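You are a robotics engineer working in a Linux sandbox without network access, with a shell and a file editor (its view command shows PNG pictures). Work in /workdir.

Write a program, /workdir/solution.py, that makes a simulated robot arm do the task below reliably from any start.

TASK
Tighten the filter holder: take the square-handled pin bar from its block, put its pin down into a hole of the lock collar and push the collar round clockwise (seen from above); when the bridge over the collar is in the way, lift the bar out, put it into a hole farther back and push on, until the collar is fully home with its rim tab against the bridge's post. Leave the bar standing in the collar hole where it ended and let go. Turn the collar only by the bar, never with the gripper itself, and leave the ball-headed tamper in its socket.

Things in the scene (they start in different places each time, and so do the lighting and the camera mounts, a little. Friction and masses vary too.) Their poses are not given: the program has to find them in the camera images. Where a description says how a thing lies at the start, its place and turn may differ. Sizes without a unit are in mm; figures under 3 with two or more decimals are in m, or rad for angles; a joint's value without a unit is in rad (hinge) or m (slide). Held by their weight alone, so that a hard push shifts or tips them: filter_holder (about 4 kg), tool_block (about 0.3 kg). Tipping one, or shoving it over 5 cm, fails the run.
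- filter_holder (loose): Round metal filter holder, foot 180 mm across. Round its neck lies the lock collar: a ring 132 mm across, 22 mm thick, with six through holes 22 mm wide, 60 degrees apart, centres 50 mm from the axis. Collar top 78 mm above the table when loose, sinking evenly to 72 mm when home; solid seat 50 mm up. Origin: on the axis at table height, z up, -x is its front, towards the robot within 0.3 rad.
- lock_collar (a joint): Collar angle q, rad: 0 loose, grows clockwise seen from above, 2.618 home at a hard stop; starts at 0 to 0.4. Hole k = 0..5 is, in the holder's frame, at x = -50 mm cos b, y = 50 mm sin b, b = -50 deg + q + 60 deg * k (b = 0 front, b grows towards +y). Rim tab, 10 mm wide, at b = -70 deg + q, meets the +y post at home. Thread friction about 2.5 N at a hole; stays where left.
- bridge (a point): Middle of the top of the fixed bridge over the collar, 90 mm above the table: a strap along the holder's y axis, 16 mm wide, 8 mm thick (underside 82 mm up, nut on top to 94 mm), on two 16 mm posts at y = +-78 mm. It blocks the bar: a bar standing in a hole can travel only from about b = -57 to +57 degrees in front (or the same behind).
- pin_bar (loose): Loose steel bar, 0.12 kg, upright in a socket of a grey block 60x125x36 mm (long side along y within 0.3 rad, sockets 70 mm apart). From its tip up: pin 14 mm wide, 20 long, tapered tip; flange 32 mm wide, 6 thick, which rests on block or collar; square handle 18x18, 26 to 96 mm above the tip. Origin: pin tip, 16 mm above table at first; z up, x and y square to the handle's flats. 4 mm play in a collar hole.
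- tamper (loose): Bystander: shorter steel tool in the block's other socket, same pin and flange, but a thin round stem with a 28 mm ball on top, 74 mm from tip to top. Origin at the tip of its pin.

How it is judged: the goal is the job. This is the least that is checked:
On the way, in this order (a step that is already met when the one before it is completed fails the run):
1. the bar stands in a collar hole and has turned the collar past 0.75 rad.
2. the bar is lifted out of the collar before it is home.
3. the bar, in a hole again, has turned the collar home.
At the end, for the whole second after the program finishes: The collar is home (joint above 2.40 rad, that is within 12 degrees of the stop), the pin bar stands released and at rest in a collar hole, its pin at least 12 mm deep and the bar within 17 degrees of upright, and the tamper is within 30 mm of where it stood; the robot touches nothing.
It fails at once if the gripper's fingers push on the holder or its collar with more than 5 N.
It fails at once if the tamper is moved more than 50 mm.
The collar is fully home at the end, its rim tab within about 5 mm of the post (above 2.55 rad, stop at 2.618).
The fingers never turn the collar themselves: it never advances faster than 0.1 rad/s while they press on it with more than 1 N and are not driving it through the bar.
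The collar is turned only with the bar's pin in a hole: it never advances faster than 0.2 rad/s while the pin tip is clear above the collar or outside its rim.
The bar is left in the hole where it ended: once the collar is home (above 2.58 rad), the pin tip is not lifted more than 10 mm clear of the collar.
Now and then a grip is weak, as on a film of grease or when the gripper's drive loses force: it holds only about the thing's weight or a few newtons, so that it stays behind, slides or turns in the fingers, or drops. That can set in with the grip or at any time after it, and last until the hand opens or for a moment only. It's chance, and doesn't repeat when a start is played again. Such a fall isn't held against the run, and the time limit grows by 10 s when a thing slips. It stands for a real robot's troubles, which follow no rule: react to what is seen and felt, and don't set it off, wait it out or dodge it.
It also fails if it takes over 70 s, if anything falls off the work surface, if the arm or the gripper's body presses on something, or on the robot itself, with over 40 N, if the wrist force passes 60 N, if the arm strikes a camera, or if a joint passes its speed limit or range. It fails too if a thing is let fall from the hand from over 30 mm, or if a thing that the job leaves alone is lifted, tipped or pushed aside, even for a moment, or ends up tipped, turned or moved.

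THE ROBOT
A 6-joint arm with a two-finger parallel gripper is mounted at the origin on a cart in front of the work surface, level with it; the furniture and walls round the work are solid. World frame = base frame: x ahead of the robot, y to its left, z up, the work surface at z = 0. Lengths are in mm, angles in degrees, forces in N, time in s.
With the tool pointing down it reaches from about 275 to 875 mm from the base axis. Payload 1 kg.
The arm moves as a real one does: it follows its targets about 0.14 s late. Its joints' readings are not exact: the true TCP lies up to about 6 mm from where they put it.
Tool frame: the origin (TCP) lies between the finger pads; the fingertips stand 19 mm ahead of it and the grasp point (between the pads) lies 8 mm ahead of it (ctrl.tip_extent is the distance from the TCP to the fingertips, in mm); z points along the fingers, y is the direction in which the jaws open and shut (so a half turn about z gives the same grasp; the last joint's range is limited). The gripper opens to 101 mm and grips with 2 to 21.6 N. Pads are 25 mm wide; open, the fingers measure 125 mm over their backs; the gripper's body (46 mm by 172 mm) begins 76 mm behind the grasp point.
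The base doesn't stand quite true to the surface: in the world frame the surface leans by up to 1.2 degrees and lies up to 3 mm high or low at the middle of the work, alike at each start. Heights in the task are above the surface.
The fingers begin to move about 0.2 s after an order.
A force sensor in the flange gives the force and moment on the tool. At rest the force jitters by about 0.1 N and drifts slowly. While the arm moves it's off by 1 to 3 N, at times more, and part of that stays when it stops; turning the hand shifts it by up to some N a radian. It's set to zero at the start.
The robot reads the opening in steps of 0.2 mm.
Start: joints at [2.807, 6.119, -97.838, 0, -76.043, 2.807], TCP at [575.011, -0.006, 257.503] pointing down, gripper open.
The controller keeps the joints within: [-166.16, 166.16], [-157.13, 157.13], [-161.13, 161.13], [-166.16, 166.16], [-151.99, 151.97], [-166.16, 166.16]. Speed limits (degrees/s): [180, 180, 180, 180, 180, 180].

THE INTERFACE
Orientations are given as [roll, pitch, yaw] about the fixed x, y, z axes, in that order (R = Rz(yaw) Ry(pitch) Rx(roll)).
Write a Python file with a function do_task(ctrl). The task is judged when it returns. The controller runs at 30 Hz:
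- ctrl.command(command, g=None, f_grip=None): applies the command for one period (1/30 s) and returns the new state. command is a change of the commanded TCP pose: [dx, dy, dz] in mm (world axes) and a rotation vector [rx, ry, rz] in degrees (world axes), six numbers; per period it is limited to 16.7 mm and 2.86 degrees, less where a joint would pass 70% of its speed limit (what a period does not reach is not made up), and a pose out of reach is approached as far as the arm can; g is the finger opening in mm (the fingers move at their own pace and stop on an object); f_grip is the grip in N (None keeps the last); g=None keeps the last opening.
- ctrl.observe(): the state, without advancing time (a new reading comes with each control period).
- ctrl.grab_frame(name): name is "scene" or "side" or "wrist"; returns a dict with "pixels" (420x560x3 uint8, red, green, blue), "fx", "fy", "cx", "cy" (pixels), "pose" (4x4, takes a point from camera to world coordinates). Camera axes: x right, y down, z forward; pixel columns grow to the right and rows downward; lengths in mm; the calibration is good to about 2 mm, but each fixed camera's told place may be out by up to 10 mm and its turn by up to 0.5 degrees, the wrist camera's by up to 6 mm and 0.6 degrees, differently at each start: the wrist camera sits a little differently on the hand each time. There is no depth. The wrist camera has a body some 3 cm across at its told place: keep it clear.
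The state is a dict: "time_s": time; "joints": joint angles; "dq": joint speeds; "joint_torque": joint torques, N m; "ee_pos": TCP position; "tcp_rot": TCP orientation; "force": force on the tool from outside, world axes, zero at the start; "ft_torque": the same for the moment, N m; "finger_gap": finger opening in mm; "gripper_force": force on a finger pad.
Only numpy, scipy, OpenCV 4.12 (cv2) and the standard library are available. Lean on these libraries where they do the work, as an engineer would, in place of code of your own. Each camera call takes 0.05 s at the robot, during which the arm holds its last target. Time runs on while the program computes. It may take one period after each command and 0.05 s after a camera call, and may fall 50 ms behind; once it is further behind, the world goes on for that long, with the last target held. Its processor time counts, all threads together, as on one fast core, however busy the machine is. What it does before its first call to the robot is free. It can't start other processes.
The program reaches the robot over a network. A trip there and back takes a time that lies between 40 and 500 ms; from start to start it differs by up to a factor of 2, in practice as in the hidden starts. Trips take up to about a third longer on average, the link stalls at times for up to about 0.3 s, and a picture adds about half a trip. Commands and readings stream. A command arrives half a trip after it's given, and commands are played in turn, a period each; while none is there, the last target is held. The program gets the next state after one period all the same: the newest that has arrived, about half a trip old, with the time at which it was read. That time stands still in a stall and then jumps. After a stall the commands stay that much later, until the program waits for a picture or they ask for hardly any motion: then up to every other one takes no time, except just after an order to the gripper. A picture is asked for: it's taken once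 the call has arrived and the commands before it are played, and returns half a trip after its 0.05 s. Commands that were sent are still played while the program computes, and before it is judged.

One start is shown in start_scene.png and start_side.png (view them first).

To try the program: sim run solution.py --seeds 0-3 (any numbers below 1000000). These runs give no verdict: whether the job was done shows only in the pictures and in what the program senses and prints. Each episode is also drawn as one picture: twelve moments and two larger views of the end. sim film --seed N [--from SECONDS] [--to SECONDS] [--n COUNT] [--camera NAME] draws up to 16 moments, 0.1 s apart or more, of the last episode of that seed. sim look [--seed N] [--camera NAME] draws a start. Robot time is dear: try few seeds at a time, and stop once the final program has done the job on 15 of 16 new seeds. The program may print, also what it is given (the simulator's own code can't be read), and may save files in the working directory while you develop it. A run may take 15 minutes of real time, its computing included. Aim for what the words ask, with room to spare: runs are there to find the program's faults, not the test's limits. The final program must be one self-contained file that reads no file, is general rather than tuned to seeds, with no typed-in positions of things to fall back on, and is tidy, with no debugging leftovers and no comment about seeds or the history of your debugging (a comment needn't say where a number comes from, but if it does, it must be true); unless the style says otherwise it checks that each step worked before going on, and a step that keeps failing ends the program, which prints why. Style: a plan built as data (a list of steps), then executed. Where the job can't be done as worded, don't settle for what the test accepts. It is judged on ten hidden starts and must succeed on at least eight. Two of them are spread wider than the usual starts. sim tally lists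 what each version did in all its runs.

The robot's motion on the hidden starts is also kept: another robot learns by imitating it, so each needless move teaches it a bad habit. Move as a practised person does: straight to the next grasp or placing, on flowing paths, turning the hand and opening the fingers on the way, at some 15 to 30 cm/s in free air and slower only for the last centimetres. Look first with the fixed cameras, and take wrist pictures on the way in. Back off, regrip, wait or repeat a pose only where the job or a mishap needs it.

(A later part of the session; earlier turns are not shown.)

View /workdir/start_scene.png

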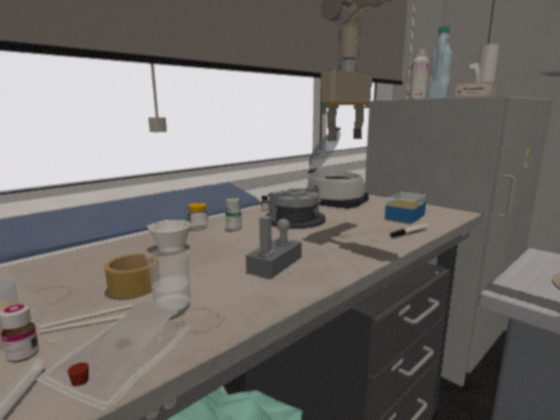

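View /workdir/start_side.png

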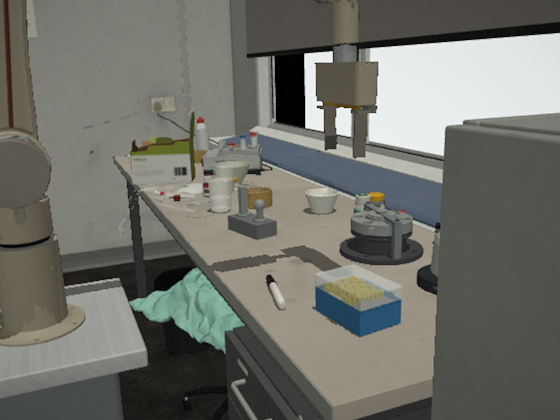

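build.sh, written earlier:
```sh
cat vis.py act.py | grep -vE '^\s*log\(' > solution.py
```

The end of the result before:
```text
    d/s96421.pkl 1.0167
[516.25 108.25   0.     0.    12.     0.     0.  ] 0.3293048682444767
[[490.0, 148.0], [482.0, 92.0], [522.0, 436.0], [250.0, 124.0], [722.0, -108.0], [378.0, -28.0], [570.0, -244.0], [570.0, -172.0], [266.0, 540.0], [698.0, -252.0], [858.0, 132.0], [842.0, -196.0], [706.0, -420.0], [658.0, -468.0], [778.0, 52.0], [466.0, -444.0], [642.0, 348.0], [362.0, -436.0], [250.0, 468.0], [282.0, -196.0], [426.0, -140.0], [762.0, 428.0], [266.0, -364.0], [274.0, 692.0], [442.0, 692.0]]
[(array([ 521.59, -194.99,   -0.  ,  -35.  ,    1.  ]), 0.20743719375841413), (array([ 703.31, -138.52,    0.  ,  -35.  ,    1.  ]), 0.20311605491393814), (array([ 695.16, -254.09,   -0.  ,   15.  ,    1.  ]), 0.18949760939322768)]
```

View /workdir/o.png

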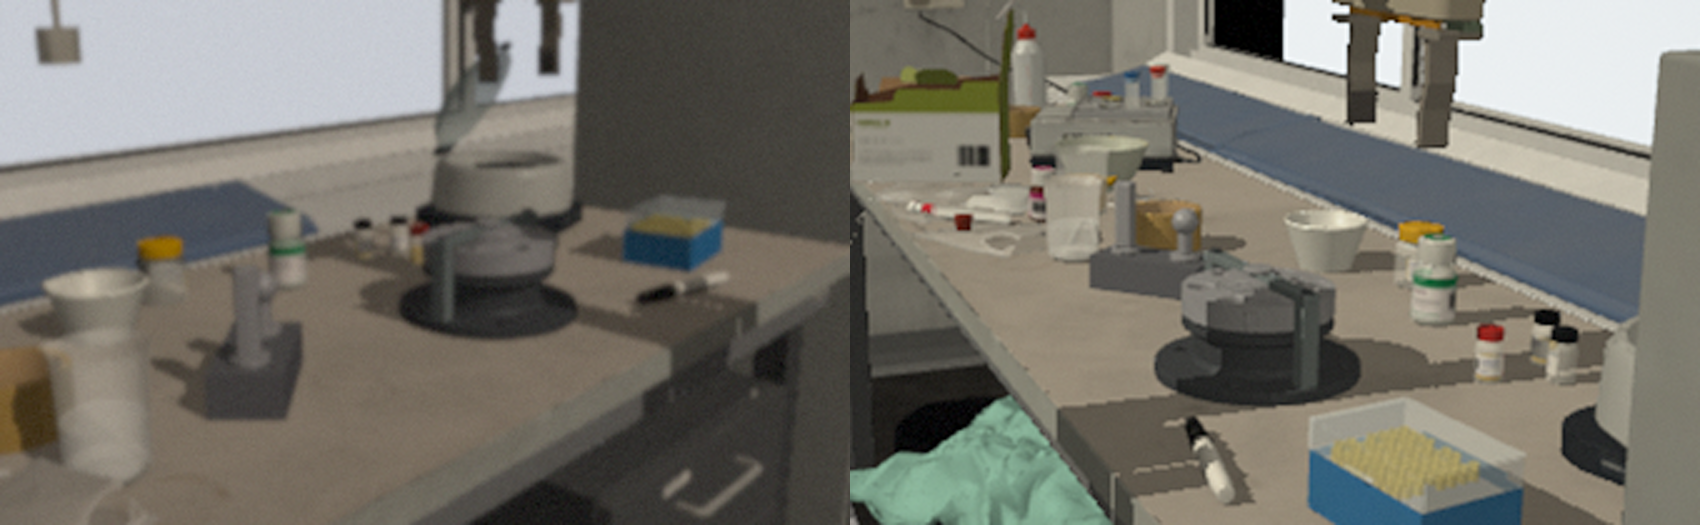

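```bash
cd /workdir && cat vis.py && cat build.sh
```

```bash
cd /workdir && cat act.py; ls d | wc -l; cat dev.py
```

```text
"""Tighten the filter holder's lock collar with the pin bar.

The fixed cameras find the holder and the tool block, and the wrist camera refines them on the
way in, all by fitting the edges of simple solid models. The job is a list of steps, built from
what is known of the bar and the collar, and built anew whenever a step's check fails.
Lengths are in mm, angles in degrees, forces in N.
"""
from collections import Counter, deque, namedtuple
from copy import copy
from itertools import product

import cv2
import numpy as np
from scipy import ndimage
from scipy.spatial.transform import Rotation

cv2.setNumThreads(1)

# ---------------------------------------------------------------- geometry

HOLE_CIRCLE = 50.0
COLLAR_THICKNESS = 22.0
HOME = 150.0
PIN_LENGTH = 20.0
BLOCK_TOP = 36.0
SOCKET = 35.0
GRASP_POINT = 8.0
AXIS = np.linspace((0, 0, 0), (0, 0, 96), 9)  # along the bar
DARK, GREY, LIGHT, TABLE, BLUISH = -2, -1, 0, 0, 1  # ranks of shade, for the sign of an edge


def frame(xyz=(0, 0, 0), yaw=0.0, lean=(0, 0)):
    """Pose matrix: a turn about z, then a lean (rotation vector about x and y), in degrees."""
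    c, s = np.cos(np.radians(yaw)), np.sin(np.radians(yaw))
    pose = np.array([[c, -s, 0, xyz[0]], [s, c, 0, xyz[1]], [0, 0, 1, xyz[2]], [0, 0, 0, 1.0]])
    if lean[0] or lean[1]:
        pose[:3, :3] = cv2.Rodrigues(np.radians([lean[0], lean[1], 0.0]))[0] @ pose[:3, :3]
    return pose


def apply(pose, points):
    return np.asarray(points, float) @ pose[:3, :3].T + pose[:3, 3]


def unit(v):
    return v / (np.linalg.norm(v, axis=-1, keepdims=True) + 1e-9)


def wrap(angle, period=360.0):
    return (angle + period / 2) % period - period / 2


def on_collar(b, z=0.0, radius=HOLE_CIRCLE):
    """Point at bearing b in the holder's frame."""
    return np.array([-radius * np.cos(np.radians(b)), radius * np.sin(np.radians(b)), z])


def collar_top(q):
    return 78.0 - 6.0 * q / HOME


def line_samples(a, b, step):
    a, b = np.asarray(a, float), np.asarray(b, float)
    n = max(1, round(np.linalg.norm(b - a) / step))
    return a + np.outer((np.arange(n) + 0.5) / n, b - a), np.tile(unit(b - a), (n, 1))


def circle_samples(centre, radius, step, u=(1, 0, 0), v=(0, 1, 0)):
    n = max(10, round(2 * np.pi * radius / step))
    angle = np.arange(n) * 2 * np.pi / n
    c, s = np.cos(angle), np.sin(angle)
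    return centre + radius * (np.outer(c, u) + np.outer(s, v)), np.outer(c, v) - np.outer(s, u)


class Solid:
    """Box, cylinder, ball, disc or collar hole on one of a model's frames, from z0 up to z1."""
    ROUND_AXES = {"box": (0, 0, 0), "cylinder": (1, 1, 0), "disc": (1, 1, 0),
                  "hole": (1, 1, 0), "ball": (1, 1, 1)}

    def __init__(self, kind, link, width, z0, z1, shade, at=(0, 0), length=None):
        self.kind, self.link, self.shade = kind, link, shade
        self.centre = np.array([at[0], at[1], (z0 + z1) / 2])
        self.half = np.array([width, length or width, z1 - z0]) / 2
        self.round = np.array(self.ROUND_AXES[kind]) / self.half
        self.creases = {}

    def edges(self, eye, step):
        """Points and tangents of the solid's creases and of its outline seen from the eye."""
        c, h, up = self.centre, self.half, np.array([0, 0, self.half[2]])
        if step not in self.creases:
            if self.kind == "box":
                corners = np.array(list(np.ndindex(2, 2, 2))) * 2 - 1
                self.creases[step] = [line_samples(c + a * h, c + b * h, step) for a in corners
                                      for b in corners if (b - a).sum() == 2 and (b >= a).all()]
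            else:
                ends = {"cylinder": (up, -up), "disc": (up,), "hole": (up,), "ball": ()}[self.kind]
                self.creases[step] = [circle_samples(c + end, h[0], step) for end in ends]
        outline = []
        if self.kind in ("cylinder", "ball"):
            ray = (eye - c) * self.ROUND_AXES[self.kind]
            across = unit(np.array([-ray[1], ray[0], 0]))
            share = min(h[0] ** 2 / (ray @ ray), 1)
            middle, radius = c + share * ray, h[0] * np.sqrt(1 - share)
            if self.kind == "ball":
                outline = [circle_samples(middle, radius, step, across, np.cross(unit(ray), across))]
            else:
                outline = [line_samples(middle + s * across - up, middle + s * across + up, step)
                           for s in (radius, -radius)]
        elif self.kind == "hole":
            # The lower rim, carried along the line of sight into the hole's mouth.
            points, tangents = circle_samples(c - [0, 0, COLLAR_THICKNESS], h[0], step)
            points = eye + (points - eye) * (eye[2] - c[2]) / (eye[2] - points[:, 2:])
            inside = np.linalg.norm(points - c, axis=1) < h[0] - 1.5
            outline = [(points[inside], tangents[inside])]
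        return [np.vstack(part) for part in zip(*self.creases[step], *outline)]


class Model:
    """Solids on frames; frames(x) gives the frames' poses for the parameters x."""

    def __init__(self, solids, frames):
        self.solids, self.frames = solids, frames
        for name in ("link", "centre", "half", "round", "shade"):
            setattr(self, name, np.array([getattr(s, name) for s in solids]))

    def cast(self, poses, eye, targets):
        """First hit on each ray from the eye, as a share of the way to its target, and its solid."""
        pose = poses[self.link]
        origin = np.einsum("sji,sj->si", pose[:, :3, :3], eye - pose[:, :3, 3]) - self.centre
        origin, half = origin[:, :, None], self.half[:, :, None]
        ray = pose[:, :3, :3].transpose(0, 2, 1) @ (targets - eye).T + 1e-9
        middle, span = -origin / ray, half / np.abs(ray)
        enter, leave = (middle - span).max(1), (middle + span).min(1)
        origin, ray = origin * self.round[:, :, None], ray * self.round[:, :, None]
        a, b = (ray * ray).sum(1) + 1e-12, (origin * ray).sum(1)
        root = b * b - a * ((origin * origin).sum(1) - 1)
        span = np.sqrt(np.maximum(root, 0))
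        enter, leave = np.maximum(enter, (-b - span) / a), np.minimum(leave, (-b + span) / a)
        enter[(root <= 0) | (enter > leave) | (leave < 0)] = np.inf
        return enter.min(0), enter.argmin(0)

    def edges(self, x, view, step):
        """Visible edge samples: frame index, point in that frame, direction across the edge as
        seen (short where the edge is foreshortened), and the sign of the contrast that way."""
        poses = np.array(self.frames(x))
        eyes = [(view.eye - p[:3, 3]) @ p[:3, :3] for p in poses]
        parts = [s.edges(eyes[s.link], step) for s in self.solids]
        link = np.repeat(self.link, [len(p[0]) for p in parts])
        local, tangent = (np.vstack(part) for part in zip(*parts))
        points = place(poses, link, local)
        ray = points - view.eye
        seen = (1 - self.cast(poses, view.eye, points)[0]) * np.linalg.norm(ray, axis=1) < 1.5
        link, local, points, ray = link[seen], local[seen], points[seen], ray[seen]
        tangent = np.einsum("nij,nj->ni", poses[link, :3, :3], tangent[seen])
        aside = np.cross(unit(ray), tangent)
        hit, solid = self.cast(poses, view.eye, np.vstack([points + unit(aside), points - unit(aside)]))
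        plus, minus = np.where(np.isinf(hit), TABLE, self.shade[solid]).reshape(2, -1)
        return link, local, aside, np.sign(plus - minus)


def place(poses, link, local):
    return np.einsum("nij,nj->ni", poses[link, :3, :3], local) + poses[link, :3, 3]


def holder_frames(x):
    """x: position, yaw, collar angle, lean."""
    base = frame(x[:3], x[3], x[5:7])
    return [base, base @ frame((0, 0, collar_top(x[4])), -x[4])]


def block_frames(x):
    """x: position, yaw, the bar's side (+-1)."""
    base = frame(x[:3], x[3])
    return [base] + [base @ frame((0, side * SOCKET, BLOCK_TOP - PIN_LENGTH)) for side in (x[4], -x[4])]


def bar_frames(x):
    """x: position of the pin's tip, yaw, lean."""
    return [frame(x[:3], x[3], x[4:6])]


def bar_solids(link, shade=LIGHT):
    """Flange and handle, a little under size, as their edges show in pictures."""
    return [Solid("cylinder", link, 31.6, 20, 26, shade), Solid("box", link, 17.6, 26, 95.7, shade)]


HOLDER = Model(
    [Solid("cylinder", 0, 180, 0, 12, DARK), Solid("cylinder", 0, 116, 12, 50, DARK),
     Solid("box", 0, 16, 82, 90, GREY, length=172), Solid("disc", 0, 25, 90, 94, LIGHT),
     Solid("cylinder", 1, 132, -COLLAR_THICKNESS, 0, LIGHT)]
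    + [Solid("box", 0, 16, 12, 82, GREY, at=(0, y)) for y in (-78, 78)]
    + [Solid("disc", 0, 10, 90, 92, DARK, at=(0, y)) for y in (-78, 78)]
    + [Solid("hole", 1, 22.5, 0, 0.05, DARK, at=on_collar(-50 + 60 * k)) for k in range(6)],
    holder_frames)
BLOCK = Model(
    [Solid("box", 0, 60, 0, BLOCK_TOP, GREY, length=125), *bar_solids(1),
     Solid("cylinder", 2, 32, 20, 26, LIGHT), Solid("ball", 2, 28, 46, 74, LIGHT)], block_frames)
BAR = Model(bar_solids(0), bar_frames)
EMPTY_HOLE = Model([Solid("hole", 0, 22.5, PIN_LENGTH, PIN_LENGTH + 0.05, DARK)], lambda x: [frame(x)])

# ---------------------------------------------------------------- vision

Outline = namedtuple("Outline", "link local pixels normals sign length")


class View:
    """One picture with its camera; contrast is the step in log brightness that counts in full."""

    def __init__(self, shot, pose=None, contrast=0.25):
        self.contrast = contrast
        self.focal = np.array([shot["fx"], shot["fy"]])
        self.centre = np.array([shot["cx"], shot["cy"]])
        self.pose = np.array(shot["pose"] if pose is None else pose, float)
        self.grey = cv2.GaussianBlur(cv2.cvtColor(shot["pixels"], cv2.COLOR_RGB2GRAY)
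                                     .astype(np.float32), (0, 0), 0.7)
        self.pixels = shot["pixels"]
        self.free = np.zeros(self.grey.shape, np.uint8)
        self.free[3:-3, 3:-3] = 1
        self.gradients = {}

    @property
    def eye(self):
        return self.pose[:3, 3]

    def project(self, points):
        local = (points - self.eye) @ self.pose[:3, :3]
        return local[..., :2] / np.maximum(local[..., 2:], 1) * self.focal + self.centre

    def ray(self, pixel):
        return unit(self.pose[:3, :3] @ np.append((pixel - self.centre) / self.focal, 1))

    def hide(self, points):
        """Leave the part of the picture behind these points out of all fits."""
        hull = cv2.convexHull(np.round(self.project(points)).astype(np.int32))
        cv2.fillConvexPoly(self.free, hull, 0)
        cv2.polylines(self.free, [hull], True, 0, 5)

    def blueness(self):
        """The same view with blue over red, in percent, in place of brightness."""
        red, _, blue = cv2.split(cv2.GaussianBlur(self.pixels.astype(np.float32), (0, 0), 1) + 10)
        view = copy(self)
        view.grey, view.gradients = 100 * blue / red, {}
        return view

    def shows(self, points):
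        return sample(self.free, self.project(points)[None], cv2.INTER_NEAREST)[0] > 0

    def gradient(self, blur):
        """Gradient of the log brightness, scaled so that a step's height does not depend on blur."""
        if blur not in self.gradients:
            image = cv2.GaussianBlur(np.log(self.grey + 10), (0, 0), blur) * np.hypot(blur, 1) * 2.5
            self.gradients[blur] = np.dstack([cv2.Sobel(image, -1, 1, 0), cv2.Sobel(image, -1, 0, 1)]) / 8
        return self.gradients[blur]

    def outline(self, model, x, step):
        """The model's visible edge samples with their pixels, normals and lengths in the picture."""
        link, local, aside, sign = model.edges(x, self, step)
        points = place(np.array(model.frames(x)), link, local)
        pixels = self.project(points)
        keep = self.shows(points)
        normals = unit((aside @ self.pose[:3, :3])[:, :2])
        scale = self.focal[0] / np.linalg.norm(points - self.eye, axis=1)
        length = step * scale * np.linalg.norm(aside, axis=1)
        return Outline(*(part[keep] for part in (link, local, pixels, normals, sign, length)))


def sample(image, pixels, method=cv2.INTER_LINEAR):
    return cv2.remap(image, pixels.astype(np.float32), None, method)


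def responses(view, outline, reach, stride):
    """Shifts of an outline over the picture, and how well each sample meets an edge at each."""
    offsets = np.arange(-reach, reach + 1, stride, dtype=np.float32)
    shifts = np.stack(np.meshgrid(offsets, offsets), -1).reshape(-1, 2)
    gradient = sample(view.gradient(0.6 * stride), outline.pixels.astype(np.float32)[:, None] + shifts)
    nx, ny = outline.normals.astype(np.float32).T[:, :, None]
    sign = outline.sign.astype(np.float32)[:, None]
    across = gradient[..., 0] * nx + gradient[..., 1] * ny
    along = np.abs(gradient[..., 0] * ny - gradient[..., 1] * nx)
    across = np.where(sign == 0, np.abs(across), across * sign)
    return shifts, np.clip((across - along) / view.contrast, -0.3, 1)


def match(view, model, x, step, reach, stride=1):
    """The best mean response of the model's edges, and the pixel where its origin then falls."""
    outline, origin = view.outline(model, x, step), view.project(np.asarray(x[:3], float))
    if len(outline.link) < 12:
        return 0.0, origin
    shifts, response = responses(view, outline, reach, stride)
    score = response.mean(0)
    return float(score.max()), origin + shifts[score.argmax()]


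def evidence(view, model, x, step, reach=0, stride=1):
    """Pixels of edge that the model explains, less a toll on those it expects in vain."""
    outline = view.outline(model, x, step)
    if len(outline.link) < 12:
        return 0.0
    return float((outline.length @ (responses(view, outline, reach, stride)[1] - 0.15)).max())


def find_edges(view, pixels, normals, sign, reach):
    """Offset along each normal to the likeliest edge within reach, and that edge's contrast."""
    offsets = np.arange(-reach - 1, reach + 1.1, 0.5)
    across = pixels[:, None] + normals[:, None] * offsets[:, None]
    along = normals[:, None, ::-1] * [1, -1]
    profile = np.mean([sample(view.grey, across + shift * along) for shift in (-1.5, 0, 1.5)], 0)
    slope = np.gradient(profile, 0.5, axis=1)
    slope = ndimage.gaussian_filter1d(slope, 1.0, axis=1)
    slope = np.where(sign[:, None] == 0, np.abs(slope), slope * sign[:, None])
    left, mid, right = slope[:, :-2], slope[:, 1:-1], slope[:, 2:]
    contrast = 3 * mid / (profile[:, 1:-1] + 10) * ((mid >= left) & (mid > right) & (mid > 0.6))
    best = (np.minimum(contrast, 2 * view.contrast) * np.exp(-(offsets[1:-1] / reach) ** 2)).argmax(1)
    at = np.arange(len(best)), best
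    fraction = (left[at] - right[at]) / np.minimum(left[at] - 2 * mid[at] + right[at], -1e-6) / 2
    return offsets[1:-1][best] + 0.5 * np.clip(fraction, -1, 1), contrast[at]


def refine(views, model, start, sigma, prior=None, step=3.0, reaches=(5, 3, 2, 2)):
    """Fit the model's edges to the pictures. Parameters of zero sigma stay fixed.

    Returns the parameters and the share of the model's edges that lie on a picture's edge."""
    x, sigma = np.array(start, float), np.array(sigma, float)
    prior = x.copy() if prior is None else np.array(prior, float)
    free = sigma > 0
    share = 0.0
    for reach in reaches:
        rows, misses, weights = [], [], []
        nudged = [np.array(model.frames(x + d)) for d in 0.01 * np.diag(sigma)[free]]
        for view in views:
            link, local, pixels, normals, sign, _ = view.outline(model, x, step)
            if len(link) < 12:
                continue
            offset, contrast = find_edges(view, pixels, normals, sign, reach)
            rows.append(np.column_stack([((view.project(place(p, link, local)) - pixels) * normals).sum(1)
                                         for p in nudged]) / 0.01)
            misses.append(offset)
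            weights.append(np.clip(contrast / view.contrast, 0, 1))
        if not rows:
            return x, 0.0
        jacobian, miss, weight = np.vstack(rows), np.concatenate(misses), np.concatenate(weights)
        pull = (prior - x)[free] / sigma[free]
        change = np.zeros(free.sum())
        for _ in range(5):
            w = np.sqrt(weight / (1 + ((miss - jacobian @ change) / (0.25 * reach)) ** 2))
            change = np.linalg.lstsq(np.vstack([jacobian * w[:, None], np.eye(len(pull))]),
                                     np.concatenate([miss * w, pull]), rcond=None)[0]
        x[free] += change * sigma[free]
        share = float(np.mean((np.abs(miss - jacobian @ change) < 1) & (weight > 0.3)))
    return x, share


def dark_spots(views, radius, height, count):
    """Places within the arm's reach where the fixed cameras show a dark grey body on the light table."""
    grid = np.stack(np.meshgrid(np.arange(250, 900, 8.0), np.arange(-700, 700, 8.0), [0.0]), -1)[:, :, 0]
    total = 0
    for view in views:
        image = np.log(cv2.GaussianBlur(view.grey, (0, 0), 2) + 10)
        colour = cv2.cvtColor(cv2.GaussianBlur(view.pixels, (0, 0), 2), cv2.COLOR_RGB2HSV)[..., 1]
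        image += np.clip((colour - np.float32(70)) / 60, 0, 1)
        towards = unit((view.eye - grid) * [1, 1, 0])
        aside = np.cross(towards, [0, 0, 1])

        def shade(forward, sideways, z):
            return sample(image, view.project(grid + towards * forward + aside * sideways + [0, 0, z]))

        inner, outer = radius
        body = np.mean([shade(inner, s * 0.7 * inner, height) for s in (-1, 0, 1)], 0)
        around = [shade(f * outer, s * outer, 0) - body
                  for f, s in ((1.4, 0), (1, 0.8), (1, -0.8), (0, 1), (0, -1))]
        score = np.clip(around, -0.2, 0.6).mean(0) * (body > 0)
        total = total + ndimage.gaussian_filter(ndimage.maximum_filter(score, 3), 1)
    distance = np.linalg.norm(grid, axis=-1)
    total[(distance < 275) | (distance > 875)] = 0
    peaks = np.argwhere((total == ndimage.maximum_filter(total, 9)) & (total > 0))
    return [grid[tuple(p)] for p in sorted(peaks, key=lambda p: -total[tuple(p)])[:count]]


def triangulate(views, pixels, weights, near):
    """Point on the table closest to the weighted camera rays through the pixels."""
    rows, values = [np.diag([0.02, 0.02, 1.0])], [np.array([0.02, 0.02, 0]) * near]
    for view, pixel, weight in zip(views, pixels, weights):
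        ray = view.ray(pixel)
        off_ray = weight * (np.eye(3) - np.outer(ray, ray))
        rows.append(off_ray)
        values.append(off_ray @ view.eye)
    return np.linalg.lstsq(np.vstack(rows), np.concatenate(values), rcond=None)[0] * [1, 1, 0]


def best_match(views, model, guesses, step, reach, stride):
    """The guess that matches the pictures best, moved to where it matched, and its score."""
    results = [[match(view, model, x, step, reach, stride) for view in views] for x in guesses]
    best = int(np.argmax([sum(r[0] for r in result) for result in results]))
    scores, pixels = zip(*results[best])
    x = np.array(guesses[best], float)
    if len(views) == 1:
        ray = views[0].ray(pixels[0])
        x[:3] = views[0].eye + ray * (x[2] - views[0].eye[2]) / ray[2]
    else:
        x[:3] = triangulate(views, pixels, (np.array(scores) / max(max(scores), 1e-6)) ** 2, x[:3])
    return x, float(np.mean(scores))


def spot_holder(views):
    guesses = [[*p, 0, 12, 0, 0] for p in dark_spots(views, (60, 105), 25, 6)]
    x, _ = best_match(views, HOLDER, guesses, 14, 16, 2)
    guesses = [[*x[:3], yaw, 12, 0, 0] for yaw in range(-40, 41, 10)]
    return best_match(views, HOLDER, guesses, 14, 8, 1)


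def spot_block(views, holder):
    """Likely poses of the block, the best first."""
    spots = [p for p in dark_spots(views, (30, 80), 18, 12) if np.linalg.norm(p - holder[:3]) > 110]
    rough = [best_match(views, BLOCK, [[*p, yaw, side] for yaw in (-25, 0, 25)
                                       for side in (-1, 1)], 12, 16, 2) for p in spots]
    fine = [best_match(views, BLOCK, [[*x[:3], x[3] + turn, side] for turn in range(-20, 21, 10)
                                      for side in (-1, 1)], 12, 7, 1)
            for x, _ in sorted(rough, key=lambda r: -r[1])[:3]]
    return sorted(fine, key=lambda r: -r[1])


class Fingers:
    """The outline of the two fingers in the tool frame; x is the error of the camera's mount."""
    # Corners as (x, distance outside the pad's face, z).
    BACK = [(11.5, 3.5, 19), (11.5, 8.1, 19), (11.5, 8.1, -8.4), (12.2, 13.5, -29.5)]
    PAD = [(-11.5, 0.3, -7.4), (-11.2, 0.2, 17.2), (11.1, 0.3, 17.2)]

    def __init__(self, mount, gap):
        self.mount, self.gap = mount, gap

    def frames(self, x):
        return [self.mount @ np.linalg.inv(self.corrected(x))]

    def corrected(self, x):
        pose = self.mount.copy()
        pose[:3, :3] = Rotation.from_rotvec(x[3:], degrees=True).as_matrix() @ pose[:3, :3]
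        pose[:3, 3] += x[:3]
        return pose

    def edges(self, x, view, step):
        lines = [line_samples(a, b, step) for chain in (self.BACK, self.PAD)
                 for a, b in zip(chain, chain[1:])]
        points, tangents = (np.vstack(part) for part in zip(*lines))
        points = points + [0, self.gap / 2, 0]
        points, tangents = (np.vstack([p, p * [1, -1, 1]]) for p in (points, tangents))
        aside = np.cross(unit(points - view.eye), tangents)
        return np.zeros(len(points), int), points, aside, -np.sign(points[:, 1])


def calibrate_mount(shot, told, gap):
    """The wrist camera's true pose in the tool frame, from where the open fingers appear."""
    view, fingers = View(shot, told, 0.15), Fingers(told, gap)
    _, tcp = match(view, fingers, np.zeros(6), 2, 22, 2)
    start = [*-(view.eye + view.ray(tcp) * np.linalg.norm(view.eye)), 0, 0, 0]
    x, share = refine([view], fingers, start, [3.5] * 3 + [0.3] * 3, np.zeros(6), 1.5, (8, 5, 3, 2, 2))
    return fingers.corrected(x), share


def finger_hulls(gap):
    """Corners round each finger's tip and root, in the tool frame."""
    sections = [(19, 1, 9), (-7, 1, 9), (-8, 4.5, 9), (-32, 7, 16), (-65, 7, 20)]  # z, inside, outside
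    return [np.array([(x, side * (gap / 2 + y), z) for z, *faces in pair for x in (-12, 12) for y in faces])
            for side in (-1, 1) for pair in zip(sections, sections[1:])]


def fit_holder(view, guess, known):
    """The holder in a wrist picture. The holes repeat every 60 degrees, so the collar's angle is
    taken nearest to the guess. A known holder has been seen from close by and has hardly moved."""
    x = np.array(guess, float)
    turn_collar, turn_bridge = np.eye(7)[4], np.eye(7)[3] + np.eye(7)[4]
    if known:
        guesses = [x + turn * turn_collar for turn in range(-30, 30, 5)]
        x[4] = best_match([view], HOLDER, guesses, 6, 4, 2)[0][4]
        sigma = [1, 1, 0.7, 0.4, 10, 0.15, 0.15]
    else:
        x, _ = best_match([view], HOLDER, [x + turn * turn_collar for turn in range(-30, 30, 10)], 9, 36, 3)
        x, _ = best_match([view], HOLDER, [x + turn * turn_bridge for turn in range(-24, 25, 4)], 6, 6, 2)
        sigma = [10, 10, 4, 8, 10, 0.5, 0.5]
    x[4] = guess[4] + wrap(x[4] - guess[4], 60)
    return refine([view], HOLDER, x, sigma, reaches=(8, 5, 3, 2, 2))


def fit_block(view, guess):
    """The block in a wrist picture, and the side on which the tamper does not stand."""
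    guesses = [[*guess[:3], guess[3] + turn, guess[4]] for turn in range(-16, 17, 8)]
    x, _ = best_match([view], BLOCK, guesses, 5, 54, 3)
    x, _ = refine([view], BLOCK, x, [10, 10, 4, 8, 0], step=2, reaches=(8, 5, 3))
    x[4] = best_match([view], BLOCK, [[*x[:4], side] for side in (-1, 1)], 3, 2, 1)[0][4]
    return refine([view], BLOCK, x, [5, 5, 3, 3, 0], step=2, reaches=(3, 2))


def fit_standing(view, tip, reach):
    """The bar standing free with its tip near a point, and how well its edges match."""
    x, _ = best_match([view], BAR, [[*tip, yaw, 0, 0] for yaw in range(-45, 45, 5)], 2, reach, 1)
    x, _ = refine([view], BAR, x, [2, 2, 0.3, 8, 1, 1], step=1.5, reaches=(3, 2, 2, 2))
    return x, match(view, BAR, x, 1.5, 0)[0]


def find_in_hole(view, tip):
    """The bar, if it stands in the collar hole where its tip would be at this point."""
    bar, score = fit_standing(view, tip, 8)
    empty = match(view, EMPTY_HOLE, tip, 1.5, 2)[0]
    log("inhole", score, empty)
    return bar if score > max(0.3, empty + 0.1) else None


def held_frames(x):
    """Bar in the tool frame. x: where its axis crosses the pads' middle, how far above its tip
    that is, its pitch between the pads, and the small yaw and roll that the pads allow."""
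    pads = frame((x[0], x[1], GRASP_POINT)) @ np.diag([1.0, -1, -1, 1])
    return [pads @ frame(yaw=x[4], lean=(x[5], x[3])) @ frame((0, 0, -x[2]))]


HELD = Model(bar_solids(0), held_frames)


def fit_held(view, expected, suspect):
    """The bar between the pads, in a wrist picture posed in the tool frame, and the evidence for it.
    All poses are searched only if a slip is suspected or a quick search points to one."""
    def fitted(start, sigma):
        x, _ = refine([view], HELD, start, sigma, step=1.5, reaches=(6, 4, 3, 2, 2))
        return x, evidence(view, HELD, x, 1.5)

    def searched(offsets, pitches, count):
        guesses = [[offset, 0, height, pitch, 0, 0]
                   for offset in offsets for height in range(42, 105, 5) for pitch in pitches]
        order = np.argsort([evidence(view, HELD, x, 3, 4, 2) for x in guesses])
        return max((fitted(guesses[i], [4, 0.3, 5, 5, 2, 0.5]) for i in order[-count:]),
                   key=lambda fit: fit[1])

    stayed = fitted(expected, [1, 0.3, 1.5, 1.5, 2, 0.5])
    if not suspect and searched([0], range(-16, 17, 8), 3)[1] < stayed[1] + 15:
        return stayed
    moved = searched(range(-12, 13, 6), range(-48, 41, 8), 10)
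    log('stay/move', stayed[1], moved[1])
    return moved if moved[1] > stayed[1] + (10 if suspect else 22) else stayed


def lying_frames(x):
    """Bar resting on its flange and its handle's end. x: the point of the table under its middle,
    and the heading from its tip to its handle."""
    return [frame(x[:3], x[3]) @ frame((-48, 0, 18.5), lean=(0, 95.7))]


LYING, LYING_BLUISH = (Model([*bar_solids(0, shade), Solid("cylinder", 0, 14, 3, 20, shade)], lying_frames)
                       for shade in (LIGHT, BLUISH))


def fit_lying(view, spots, headings, reach):
    """Poses of a bar lying on the table near the spots and how well they match, the best first.
    Brightness shows the bar best in the light, colour in a shadow."""
    blueness = view.blueness()
    channels = ((view, LYING), (blueness, LYING_BLUISH))
    table_grey, fits = np.percentile(view.grey, 80), []
    for spot, (channel, model) in product(spots, channels):
        x, _ = best_match([channel], model, [[*spot, heading] for heading in headings], 5, reach, 2)
        guesses = [[*x[:3], x[3] + turn + flip] for turn in (-6, 0, 6) for flip in (0, 180)]
        x, _ = best_match([channel], model, guesses, 3, 6, 1)
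        x, _ = refine([channel], model, x, [5, 5, 0, 6], step=2, reaches=(3, 2))
        pose = lying_frames(x)[0]
        axis = apply(pose, AXIS)
        beside = view.project(np.array([axis + side * pose[:3, 1] for side in (-28, 28)]))
        on_table = np.median(sample(view.grey, beside), axis=1).min() > 0.33 * table_grey
        steel = np.median(sample(blueness.grey, view.project(axis)[None])) < 125
        if on_table and steel:
            fits.append((x, sum(match(c, m, x, 2, 1)[0] for c, m in channels) * view.shows(axis).mean()))
    return sorted(fits, key=lambda fit: -fit[1])
cat vis.py act.py | grep -vE '^\s*log\(' > solution.py
```

```text


# ---------------------------------------------------------------- arm

RATE = 30
START = (575.011, -0.006, 257.503, 0.0, 0.0)  # commanded x, y, z, yaw, pitch at the start
FAST, BRISK, SLOW, CREEP = 270.0, 170.0, 62.0, 20.0
TURN_RATE = 78.0
GRIP = 21.0
GIVE = 1.2  # mm that the arm yields sideways to a newton


class Mishap(Exception):
    """A step's check failed."""


class Hopeless(Exception):
    """The job cannot go on."""


def hand_frame(target):
    """Tool pose for a target (x, y, z, yaw, pitch); at zero pitch the fingers point down."""
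    pose = frame(target[:3])
    pose[:3, :3] = Rotation.from_euler("xyz", [180, target[4], target[3]], degrees=True).as_matrix()
    return pose


class Arm:
    """Streams straight legs through a smoothing window, so that they join into one flowing path."""
    WINDOW = np.hanning(13)[1:-1] / np.hanning(13).sum()

    def __init__(self, ctrl):
        self.ctrl = ctrl
        self.state = ctrl.observe()
        self.sent = np.array(START)
        self.path = deque([self.sent] * len(self.WINDOW), len(self.WINDOW))
        self.opening, self.grip = None, GRIP
        self.unloaded = []
        self.bias = np.zeros(4)

    @property
    def goal(self):
        return self.path[-1]

    @property
    def gap(self):
        return self.state["finger_gap"]

    @property
    def pose(self):
        pose = frame(self.state["ee_pos"])
        pose[:3, :3] = Rotation.from_euler("xyz", self.state["tcp_rot"], degrees=True).as_matrix()
        return pose

    def bias_terms(self):
        """The force sensor's offset turns with the hand; these terms span its level part."""
        yaw = np.radians(self.state["tcp_rot"][2])
        return np.array([[np.cos(yaw) - 1, -np.sin(yaw), 1, 0], [np.sin(yaw), np.cos(yaw) - 1, 0, 1]])

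    def note_unloaded(self):
        self.unloaded.append(np.column_stack([self.bias_terms(), self.state["force"][:2]]))

    def fit_bias(self):
        rows = np.vstack(self.unloaded + [0.3 * np.eye(4, 5)])
        self.bias = np.linalg.lstsq(rows[:, :4], rows[:, 4], rcond=None)[0]

    @property
    def side_force(self):
        return self.state["force"][:2] - self.bias_terms() @ self.bias

    def tick(self, goal, watch=None):
        self.path.append(np.array(goal, float))
        target = self.WINDOW @ np.array(self.path)
        turn = Rotation.from_matrix(hand_frame(target)[:3, :3] @ hand_frame(self.sent)[:3, :3].T)
        self.state = self.ctrl.command([*(target - self.sent)[:3], *turn.as_rotvec(degrees=True)],
                                       g=self.opening, f_grip=None if self.opening is None else self.grip)
        self.sent, self.opening = target, None
        if watch:
            watch()

    def glide(self, goal, speed, watch=None):
        start, change = self.goal, np.asarray(goal) - self.goal
        seconds = max(np.linalg.norm(change[:3]) / speed, np.linalg.norm(change[3:]) / TURN_RATE)
        count = max(1, int(np.ceil(seconds * RATE)))
        for i in range(1, count + 1):
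            self.tick(start + change * i / count, watch)

    def settle(self, watch=None):
        while np.abs(self.sent - self.goal).max() > 0.02:
            self.tick(self.goal, watch)

    def wait_for(self, condition, seconds):
        for _ in range(int(seconds * RATE)):
            self.tick(self.goal)
            if condition():
                return True
        return False

    def open(self, opening):
        self.opening, self.grip = opening, GRIP
        if not self.wait_for(lambda: self.gap > min(opening - 2, 27), 2.5):
            raise Mishap("the fingers did not open")

    def close(self, grip=GRIP):
        """Close until the fingers stand still on something, or on nothing."""
        self.opening, self.grip = 0, grip
        readings = {}

        def stopped():
            readings[self.state["time_s"]] = self.gap
            last = list(readings.values())[-3:]
            return len(last) == 3 and last[-1] < 27 and np.ptp(last) < 0.5

        self.wait_for(stopped, 2.5)

    def picture(self, name):
        self.settle()
        shot = self.ctrl.grab_frame(name)
        self.state = self.ctrl.observe()
        return shot


# ---------------------------------------------------------------- job

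GRIP_HEIGHT = 58.0  # of the pads' middle above the pin's tip
WELL_HELD = (0, 0, GRIP_HEIGHT, 0, 0, 0)
OPENING = 48.0
# The flange only clears the holder's neck with the pin in the outer half of its hole.
ENTRY_CIRCLE, SEATING_CIRCLE, PIN_CIRCLE = 51.3, 55.0, 52.5
SEATED = 0.7 - PIN_LENGTH  # the tip's height above the collar with the flange just clear of it
DEEP_ENOUGH = 16.0
AT_BRIDGE = 58.0  # commanded bearing that ends the first stroke
LEAD = 10.0  # of the commanded bearing over the hole's: the pin's play and the arm's give
PRESS = 3.0  # commanded beyond that at the stop
CHANGE_HOLE = 80.0  # collar angle from which the next hole back is well clear of the bridge
HOME_ENOUGH = 148.3
PINCH, PINCH_AT = 2.3, 84.0  # a grip light enough to let the bar swing, and its distance from the tip
MAX_FAILURES = 4

Step = namedtuple("Step", "name action arguments", defaults=[()])


class Job:
    """What is known of the scene, and the steps that change it."""

    def __init__(self, ctrl):
        self.arm = Arm(ctrl)
        self.told_mount = self.mount = None
        self.holder, self.holder_known = None, False
        self.blocks = []  # likely poses of the block, the best first
        self.where = "unknown"  # the bar: unknown, socket, standing, lying, hand, hole, lost or left
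        self.bar = None  # as for bar_frames, while it stands free
        self.held = None  # as for held_frames
        self.hole = None  # the hole it is in or bound for: 0 or -1
        self.slipped = self.missed_seat = False
        self.lost_at, self.fallen = None, []  # where it was lost; likely poses, as for lying_frames
        self.stroke_start = None
        self.lead = LEAD

    def plan(self):
        """The steps from the present state to the end of the job."""
        if self.where == "unknown":
            return [Step("find the holder and the block", self.survey)]
        if self.where == "lost":
            return [Step("find the bar again", self.search)]
        if self.where in ("hand", "hole"):
            hole = self.hole
        else:
            hole = 0 if self.q < CHANGE_HOLE else -1
        look, take = Step("look at the bar", self.look_at_block), Step("take the bar", self.grasp)
        carry = Step("carry it over a hole", self.carry, (hole,))
        aim = Step("look at the collar", self.look_with_bar)
        insert = Step("put the pin in", self.insert, (hole,))
        secure = Step("make sure of the grip", self.secure_grip)
        steps = {"socket": [look, take, carry, aim, insert],
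                 "standing": [take, carry, aim, insert],
                 "lying": [Step("pick the fallen bar up", self.pick_up), carry, aim, insert],
                 "hand": [insert] if self.holder_known else [aim, insert],
                 "hole": []}[self.where]
        if hole == 0:
            if self.q < CHANGE_HOLE:
                steps += [secure, Step("push to the bridge", self.push_to_bridge)]
            steps += [secure, Step("lift the bar out", self.lift_out),
                      Step("put the pin in farther back", self.insert, (-1,))]
        if self.q < HOME_ENOUGH:
            steps += [secure, Step("push home", self.push_home)]
        return steps + [Step("let go", self.let_go)]

    # -- geometry

    @property
    def q(self):
        return self.holder[4]

    def bearing(self, hole):
        return -50 + self.q + 60 * hole

    def collar_point(self, b, height, q=None, radius=HOLE_CIRCLE):
        point = on_collar(b, collar_top(self.q if q is None else q) + height, radius)
        return apply(holder_frames(self.holder)[0], point)

    def on_table(self, xy):
        """The table's point at xy, on the plane of the holder's foot."""
        base = holder_frames(self.holder)[0]
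        return np.array([*xy, base[2, 3] - (xy - base[:2, 3]) @ base[:2, 2] / base[2, 2]])

    def tip(self, hand=None):
        """The held bar's tip at a pose of the hand, by default its goal."""
        hand = hand_frame(self.arm.goal) if hand is None else hand
        return (hand @ held_frames(self.held)[0])[:3, 3]

    def off_hole(self, hand=None):
        """The tip's level distance from the centre of its hole, and its height above the collar."""
        offset = self.tip(hand) - self.collar_point(self.bearing(self.hole), 0)
        return np.linalg.norm(offset[:2]), offset[2]

    def holding(self, tip, yaw):
        """Hand target that holds the bar upright with its tip at a point."""
        pitch = -self.held[3] if abs(self.held[3]) > 3 else 0.0
        return np.array([*(tip - self.tip(hand_frame([0, 0, 0, yaw, pitch]))), yaw, pitch])

    def over_collar(self, b, height, q=None, radius=PIN_CIRCLE):
        """Hand target for the tip at a bearing and a height above the collar, with the jaws facing
        along the way round so that a pad pushes on a flat."""
        return self.holding(self.collar_point(b, height, q, radius), self.holder[3] - b)

    def raised(self, height):
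        return self.arm.goal + [0, 0, height, 0, 0]

    # -- seeing and feeling

    def wrist_views(self, shot=None):
        """A wrist picture without the fingers, posed in the world and in the tool frame."""
        shot = shot or self.arm.picture("wrist")
        hand = shot["pose"] @ np.linalg.inv(self.told_mount)
        world, tool = View(shot, hand @ self.mount, 0.1), View(shot, self.mount, 0.1)
        for hull in finger_hulls(self.arm.gap):
            tool.hide(hull)
        world.free = tool.free.copy()
        return world, tool

    def update_holder(self, view):
        holder, share = fit_holder(view, self.holder, self.holder_known)
        if share < 0.45 and self.holder_known:
            holder, share = fit_holder(view, self.holder, False)
        log("holder", holder, share)
        if share < 0.4:
            self.holder_known = False
            raise Mishap("the holder is not where it was expected")
        if self.stroke_start is not None:
            # The holes repeat: a collar that seems to have run ahead of the bar has stayed behind.
            if abs(holder[4] - self.q) > 10 and abs(wrap(holder[4] - self.stroke_start, 60)) < 4:
                holder[4] = self.stroke_start + wrap(holder[4] - self.stroke_start, 60)
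            elif holder[4] > min(self.q + 10, HOME + 4):
                holder[4] -= 60
        self.holder, self.holder_known, self.stroke_start = holder, True, None

    def measure_hold(self, tool):
        self.feel()
        self.held, score = fit_held(tool, self.held, self.slipped or self.missed_seat)
        log("held", self.held, score, self.arm.gap, self.arm.state["gripper_force"])
        self.slipped |= np.abs(self.held - WELL_HELD)[[0, 2, 3]].max() > 5.5
        return score

    def look_with_bar(self):
        """Measure the bar in the hand and the collar."""
        world, tool = self.wrist_views()
        self.measure_hold(tool)
        corners = [(x, y, z) for z, r in ((20, 15), (96, 9)) for x in (-r, r) for y in (-r, r)]
        world.hide(apply(world.pose @ np.linalg.inv(self.mount) @ held_frames(self.held)[0], corners))
        self.update_holder(world)

    def check_held(self):
        if self.arm.gap < 14:
            self.where, self.lost_at = "lost", self.arm.pose[:2, 3]
            raise Mishap("the bar left the fingers")

    def grip_is_weak(self):
        return self.arm.state["gripper_force"] < GRIP / 2 or self.arm.gap > 21.5

    def feel(self):
        self.check_held()
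        self.slipped |= self.grip_is_weak()

    def feel_firm(self):
        self.feel()
        if self.slipped:
            raise Mishap("the grip gave way")

    # -- steps

    def survey(self):
        views = [View(self.arm.picture(name)) for name in ("scene", "side")]
        shot = self.arm.picture("wrist")
        self.told_mount = np.linalg.inv(self.arm.pose) @ shot["pose"]
        self.mount, share = calibrate_mount(shot, self.told_mount, self.arm.gap)
        self.holder, score = spot_holder(views)
        self.blocks = [x for x, block_score in spot_block(views, self.holder) if block_score > 0.2]
        log("survey", share, self.holder, score, self.blocks[0], self.told_mount[:3, 3])
        if share < 0.5 or score < 0.2 or not self.blocks:
            raise Mishap("the fingers, the holder or the block could not be made out")
        holder, share = fit_holder(self.wrist_views(shot)[0], self.holder, False)
        log("holder", holder, share)
        if share > 0.45 and np.linalg.norm(holder[:3] - self.holder[:3]) < 35 and -6 < holder[4] < 35:
            self.holder = holder
        self.where = "socket"

    def look_at_block(self):
        tip = block_frames(self.blocks[0])[1][:3, 3]
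        self.arm.opening = OPENING
        self.arm.glide([*tip[:2], tip[2] + 160, self.blocks[0][3], 0], FAST, self.arm.note_unloaded)
        view = self.wrist_views()[0]
        block, share = fit_block(view, self.blocks[0])
        bar, score = fit_standing(view, block_frames(block)[1][:3, 3], 4)
        log("block", block, share, bar, score)
        if share < 0.4 or score < 0.4:
            self.blocks.append(self.blocks.pop(0))
            raise Mishap("the bar is not where it was expected")
        self.blocks, self.bar = [block], bar

    def grasp(self):
        arm, (x, y, z) = self.arm, self.bar[:3]
        yaw = arm.goal[3] + wrap(self.bar[3] - arm.goal[3], 90)
        z += GRIP_HEIGHT + GRASP_POINT
        for height, speed in ((62, BRISK), (12, BRISK), (0, SLOW)):
            arm.glide([x, y, min(z + height, max(arm.goal[2], z)), yaw, 0], speed)
        arm.settle()
        arm.close()
        log("grasp", arm.gap, arm.state["gripper_force"], arm.state["force"])
        if not 16 < arm.gap < 21.5:
            arm.open(OPENING)
            self.where, self.lost_at = "lost", self.bar[:2]
            raise Mishap("the handle did not come flat between the pads")
        self.held, self.slipped, self.where = np.array(WELL_HELD), False, "standing"

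    def carry(self, hole):
        arm, start, self.hole = self.arm, self.arm.goal, hole

        def watch():
            self.feel()
            arm.note_unloaded()

        def watch_lift_off():
            if self.grip_is_weak():
                arm.glide(start, BRISK)
                arm.settle()
                arm.open(36)
                raise Mishap("the grip gave way")

        if self.where == "standing":
            arm.glide(self.raised(30), BRISK, watch_lift_off)
        self.where = "hand"
        goal, tip = self.over_collar(self.bearing(hole), 36), self.tip()
        clear = self.raised(max(105 - tip[2], 0))
        crest = 0.8 * clear + 0.2 * goal
        crest[2] = max(goal[2] + 14, crest[2])
        for target in (clear, crest, goal):
            arm.glide(target, FAST, watch)
        arm.settle(watch)

    def insert(self, hole):
        arm, b, self.hole = self.arm, self.bearing(hole), hole
        arm.fit_bias()
        resting = arm.state["force"][2]

        def watch():
            self.feel()
            if arm.state["force"][2] - resting > 13:
                self.missed_seat = True
                arm.glide(self.raised(25), BRISK)
                self.look_with_bar()
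                raise Mishap("the pin did not enter the hole")

        elsewhere, height = self.off_hole(arm.pose)[0] > 9, self.off_hole()[1]
        if elsewhere and height < 10:
            arm.glide(self.raised(15 - height), BRISK, watch)
        if elsewhere or height > 13:
            arm.glide(self.over_collar(b, 13, radius=ENTRY_CIRCLE), BRISK, watch)
        if elsewhere or height > -2:
            arm.glide(self.over_collar(b, -2, radius=ENTRY_CIRCLE), 1.5 * SLOW, watch)
        # Down along the hole's outer wall, so that the flange passes the neck.
        firmly = 3.0 if self.slipped or self.missed_seat else 0.0
        for depth in (-7, SEATED - firmly):
            arm.glide(self.over_collar(b, depth, radius=SEATING_CIRCLE + firmly), SLOW, watch)
        arm.settle(watch)
        self.where = "hole"

    def check_seated(self):
        distance, height = self.off_hole(self.arm.pose)
        log("seated", distance, height)
        if distance > 13 or height > -DEEP_ENOUGH:
            self.where, self.missed_seat = "hand", True
            raise Mishap("the pin is not down in its hole")

    def release(self, target, opening):
        """Take the load off the bar before opening, so that the arm does not spring and flick it."""
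        self.arm.glide(target, SLOW)
        self.arm.settle()
        self.arm.open(opening)

    def secure_grip(self):
        """If the bar has slipped, stand it in its hole, let go and take it again."""
        if not self.slipped:
            return
        self.look_with_bar()
        self.check_seated()
        self.release(self.arm.goal + [*np.clip(self.arm.side_force * GIVE, -8, 8), 0, 0, 0], 36)
        self.held, self.slipped = np.array(WELL_HELD), False
        self.arm.glide(self.over_collar(self.bearing(self.hole), -PIN_LENGTH), BRISK)
        self.arm.settle()
        self.arm.close()
        self.feel_firm()

    def sweep(self, end, slow_from=np.inf):
        """Push the pin round to a commanded bearing, the hand turning and sinking with the collar."""
        arm, b, self.stroke_start = self.arm, self.bearing(self.hole), self.q
        offset = self.q - b

        def watch():
            self.feel()
            if self.slipped or np.linalg.norm(arm.side_force) > 14:
                self.update_holder(self.wrist_views()[0])
                arm.glide(self.over_collar(self.bearing(self.hole), SEATED), SLOW)
                raise Mishap("the grip gave way" if self.slipped else "the collar resists too hard")

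        while b < end:
            b = min(end, b + np.degrees((CREEP if b > slow_from else SLOW) / PIN_CIRCLE / RATE))
            self.holder[4] = np.clip(b + offset - self.lead, self.q, HOME)
            arm.tick(self.over_collar(b, SEATED), watch)
        arm.settle(watch)

    def push_to_bridge(self):
        self.sweep(AT_BRIDGE)

    def lift_out(self):
        arm, b, expected = self.arm, self.bearing(self.hole) + 1.5, self.q
        pushed = self.stroke_start is not None
        self.where = "hand"
        arm.glide(self.over_collar(b, 4 - PIN_LENGTH), SLOW, self.feel_firm)
        arm.glide(self.over_collar(b, 17), BRISK, self.feel_firm)
        self.look_with_bar()
        if self.slipped:
            raise Mishap("the bar moved in the grip")
        if self.q < CHANGE_HOLE:
            raise Mishap("the collar did not follow the bar")
        if pushed:
            self.lead = np.clip(self.lead + expected - self.q, LEAD - 2, LEAD + 3)

    def push_home(self):
        end = self.bearing(self.hole) + HOME - self.q + self.lead + PRESS
        self.sweep(end, end - 6)
        self.look_with_bar()
        log("home", self.lead, self.arm.side_force, self.arm.state["force"], self.arm.state["ee_pos"] - self.arm.goal[:3])
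        self.check_seated()
        if self.q < HOME_ENOUGH:
            self.lead = min(self.lead + 2, LEAD + 7)
            raise Mishap("the collar stopped short of home")

    def let_go(self):
        self.check_seated()
        self.release(self.over_collar(self.bearing(self.hole) + 1, -PIN_LENGTH), 40)
        self.arm.glide(self.raised(80), BRISK)
        self.where, self.lost_at = "lost", self.arm.goal[:2]
        view = self.wrist_views()[0]
        self.update_holder(view)
        self.bar = find_in_hole(view, self.collar_point(self.bearing(self.hole), -PIN_LENGTH))
        log("END", self.q, self.bar)
        if self.bar is None or self.q < HOME_ENOUGH:
            raise Mishap("the bar does not stand in the collar at home")
        self.where = "left"

    def search(self):
        """Look for the bar where it was lost: in its socket, in a hole, or on the table."""
        arm = self.arm
        arm.opening, yaw = OPENING, arm.goal[3]
        at_holder = np.linalg.norm(self.lost_at - self.holder[:2]) < 100
        height = 215 if at_holder else 180
        arm.glide(self.raised(max(height - 20 - arm.goal[2], 0)), FAST)
        arm.glide([*self.lost_at, height, yaw, 0], FAST)
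        view = self.wrist_views()[0]
        socket = block_frames(self.blocks[0])[1][:3, 3]
        if at_holder:
            self.update_holder(view)
            for b in sorted(map(self.bearing, range(-3, 2)), key=lambda b: abs(self.holder[3] - b - yaw)):
                self.bar = find_in_hole(view, self.collar_point(b, -PIN_LENGTH)) if abs(b) < 60 else None
                if self.bar is not None:
                    self.where = "standing" if self.q < HOME_ENOUGH else "left"
                    return
        elif np.linalg.norm(self.lost_at - socket[:2]) < 60:
            self.bar, score = fit_standing(view, socket, 6)
            log("insocket", score)
            if score > 0.52:
                self.where = "standing"
                return
        self.search_table()

    def search_table(self):
        self.arm.opening = 100
        self.arm.glide([*self.lost_at, 250, self.arm.goal[3], 0], FAST)
        view = self.wrist_views()[0]
        view.hide(apply(holder_frames(self.holder)[0],
                        [on_collar(b, z, 66) for b in range(0, 360, 30) for z in (0, 78)]))
        view.hide(apply(block_frames(self.blocks[0])[0],
                        [(x, y, z) for x in (-30, 30) for y in (-62, 62) for z in (0, 36)]))
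        places = [self.on_table(self.lost_at + (x, y)) for x in (-100, 0, 100) for y in (-100, 0, 100)]
        fits = fit_lying(view, places, range(0, 360, 15), 46)
        log("lying?", [(x, round(s, 2)) for x, s in fits])
        self.fallen = [x for x, score in fits if score > 0.5 and 300 < np.linalg.norm(x[:2]) < 780]
        if not self.fallen:
            raise Hopeless("the bar is nowhere in sight")
        self.where = "lying"

    def pick_up(self):
        """Pinch the lying bar lightly at its handle's end and lift, so that its pin swings down."""
        arm = self.arm
        if not self.fallen:
            raise Hopeless("no bar lies on the open table")
        bar = self.fallen[0]
        self.fallen = [x for x in self.fallen if np.linalg.norm(x[:2] - bar[:2]) > 20]
        facing = np.degrees(np.arctan2(bar[1], bar[0]))
        arm.opening = 64
        arm.glide([*bar[:2], 150, arm.goal[3], 0], FAST)
        fits = fit_lying(self.wrist_views()[0], [bar[:3]], bar[3] + np.array([-12, 0, 12]), 36)
        log("lying", fits)
        if not fits or fits[0][1] < 0.68:
            raise Mishap("what lay there is not the bar")
        bar = fits[0][0]
        tip, pinch = apply(lying_frames(bar)[0], [(0, 0, 0), (0, 0, PINCH_AT)])
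        yaw = facing + wrap(bar[3] + 180 - facing)
        if abs(yaw - facing) > 150:
            yaw = facing + wrap(bar[3] - facing)
        low = np.array([*pinch[:2], bar[2] + 5 + arm.ctrl.tip_extent, yaw, 0])
        fingers = apply(hand_frame(low), [(x, y, 0) for x in (-12, 12) for y in (-27, 0, 27)])
        on_block = apply(np.linalg.inv(block_frames(self.blocks[0])[0]), fingers)
        if (np.linalg.norm(fingers[:, :2] - self.holder[:2], axis=1).min() < 92
                or (np.abs(on_block[:, :2]) < [33, 66]).all(1).any()):
            raise Hopeless("the bar lies too close to the holder or the block to be gripped")
        arm.opening = 36
        arm.glide(low + [0, 0, 90, 0, 0], BRISK)
        arm.glide(low + [0, 0, 20, 0, 0], BRISK)
        arm.glide(low, SLOW)
        arm.settle()
        arm.close(PINCH)
        log("pinch", arm.gap, arm.state["gripper_force"], arm.state["force"])
        for angle in np.radians(range(10, 91, 10)):
            rise = [*(tip - pinch)[:2] * 0.3 * (1 - np.cos(angle)), PINCH_AT * np.sin(angle), 0, 0]
            arm.glide(low + rise, 1.5 * SLOW, self.check_held)
        arm.glide(self.raised(20), SLOW, self.check_held)
        arm.settle(self.check_held)
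        arm.opening, arm.grip = 0, GRIP
        self.held, self.slipped = np.array([0, 0, PINCH_AT, 0, 0, 0]), True
        if self.measure_hold(self.wrist_views()[1]) < 90 or abs(self.held[3]) > 45:
            raise Hopeless("the bar did not swing upright in the fingers")
        self.where = "hand"


def execute(steps, failures):
    """Run the steps in order, up to the first that fails."""
    for step in steps:
        try:
            log("STEP", step.name, step.action.__self__.arm.state["time_s"])
            step.action(*step.arguments)
        except Mishap as mishap:
            print(f"{step.name}: {mishap}")
            failures[step.name] += 1
            if failures[step.name] >= MAX_FAILURES:
                raise Hopeless(f"the step '{step.name}' keeps failing") from mishap
            return


def do_task(ctrl):
    job, failures = Job(ctrl), Counter()
    try:
        while job.where != "left":
            execute(job.plan(), failures)
    except Hopeless as reason:
        print(f"Giving up: {reason}.")
        job.arm.settle()
    else:
        print(f"The collar is home at {job.q:.1f} degrees and the bar stands in it.")
56
import pickle,numpy as np,cv2,glob,time
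np.set_printoptions(precision=2,suppress=True,linewidth=200)
def draw(shot,view,items,box=None,k=3,step=3):
    im=cv2.resize(np.clip(shot['pixels'][...,::-1]*1.3,0,255).astype(np.uint8),None,fx=k,fy=k,interpolation=cv2.INTER_CUBIC)
    for m,x in items:
        _,_,p,n,s,_=view.outline(m,x,step)
        for q,ss in zip(p,s): cv2.circle(im,tuple(np.round((q+.5)*k-.5).astype(int)),1,(0,255,0) if ss else (0,0,255),-1)
    if box: x,y,w,h=box; im=im[y*k:(y+h)*k,x*k:(x+w)*k]
    return np.ascontiguousarray(im)
def sheet(T,n,name='o.png'):
    T=list(T)
    while len(T)%n:T.append(T[0]*0)
    cv2.imwrite(name,np.vstack([np.hstack(T[i:i+n]) for i in range(0,len(T),n)]))
from scipy.spatial.transform import Rotation
TOLD=np.eye(4);TOLD[:3,3]=(80.18,-3.51,-129.02); TOLD[:3,:3]=Rotation.from_euler('xyz',[-17.55,-.01,90.03],degrees=True).as_matrix()
```

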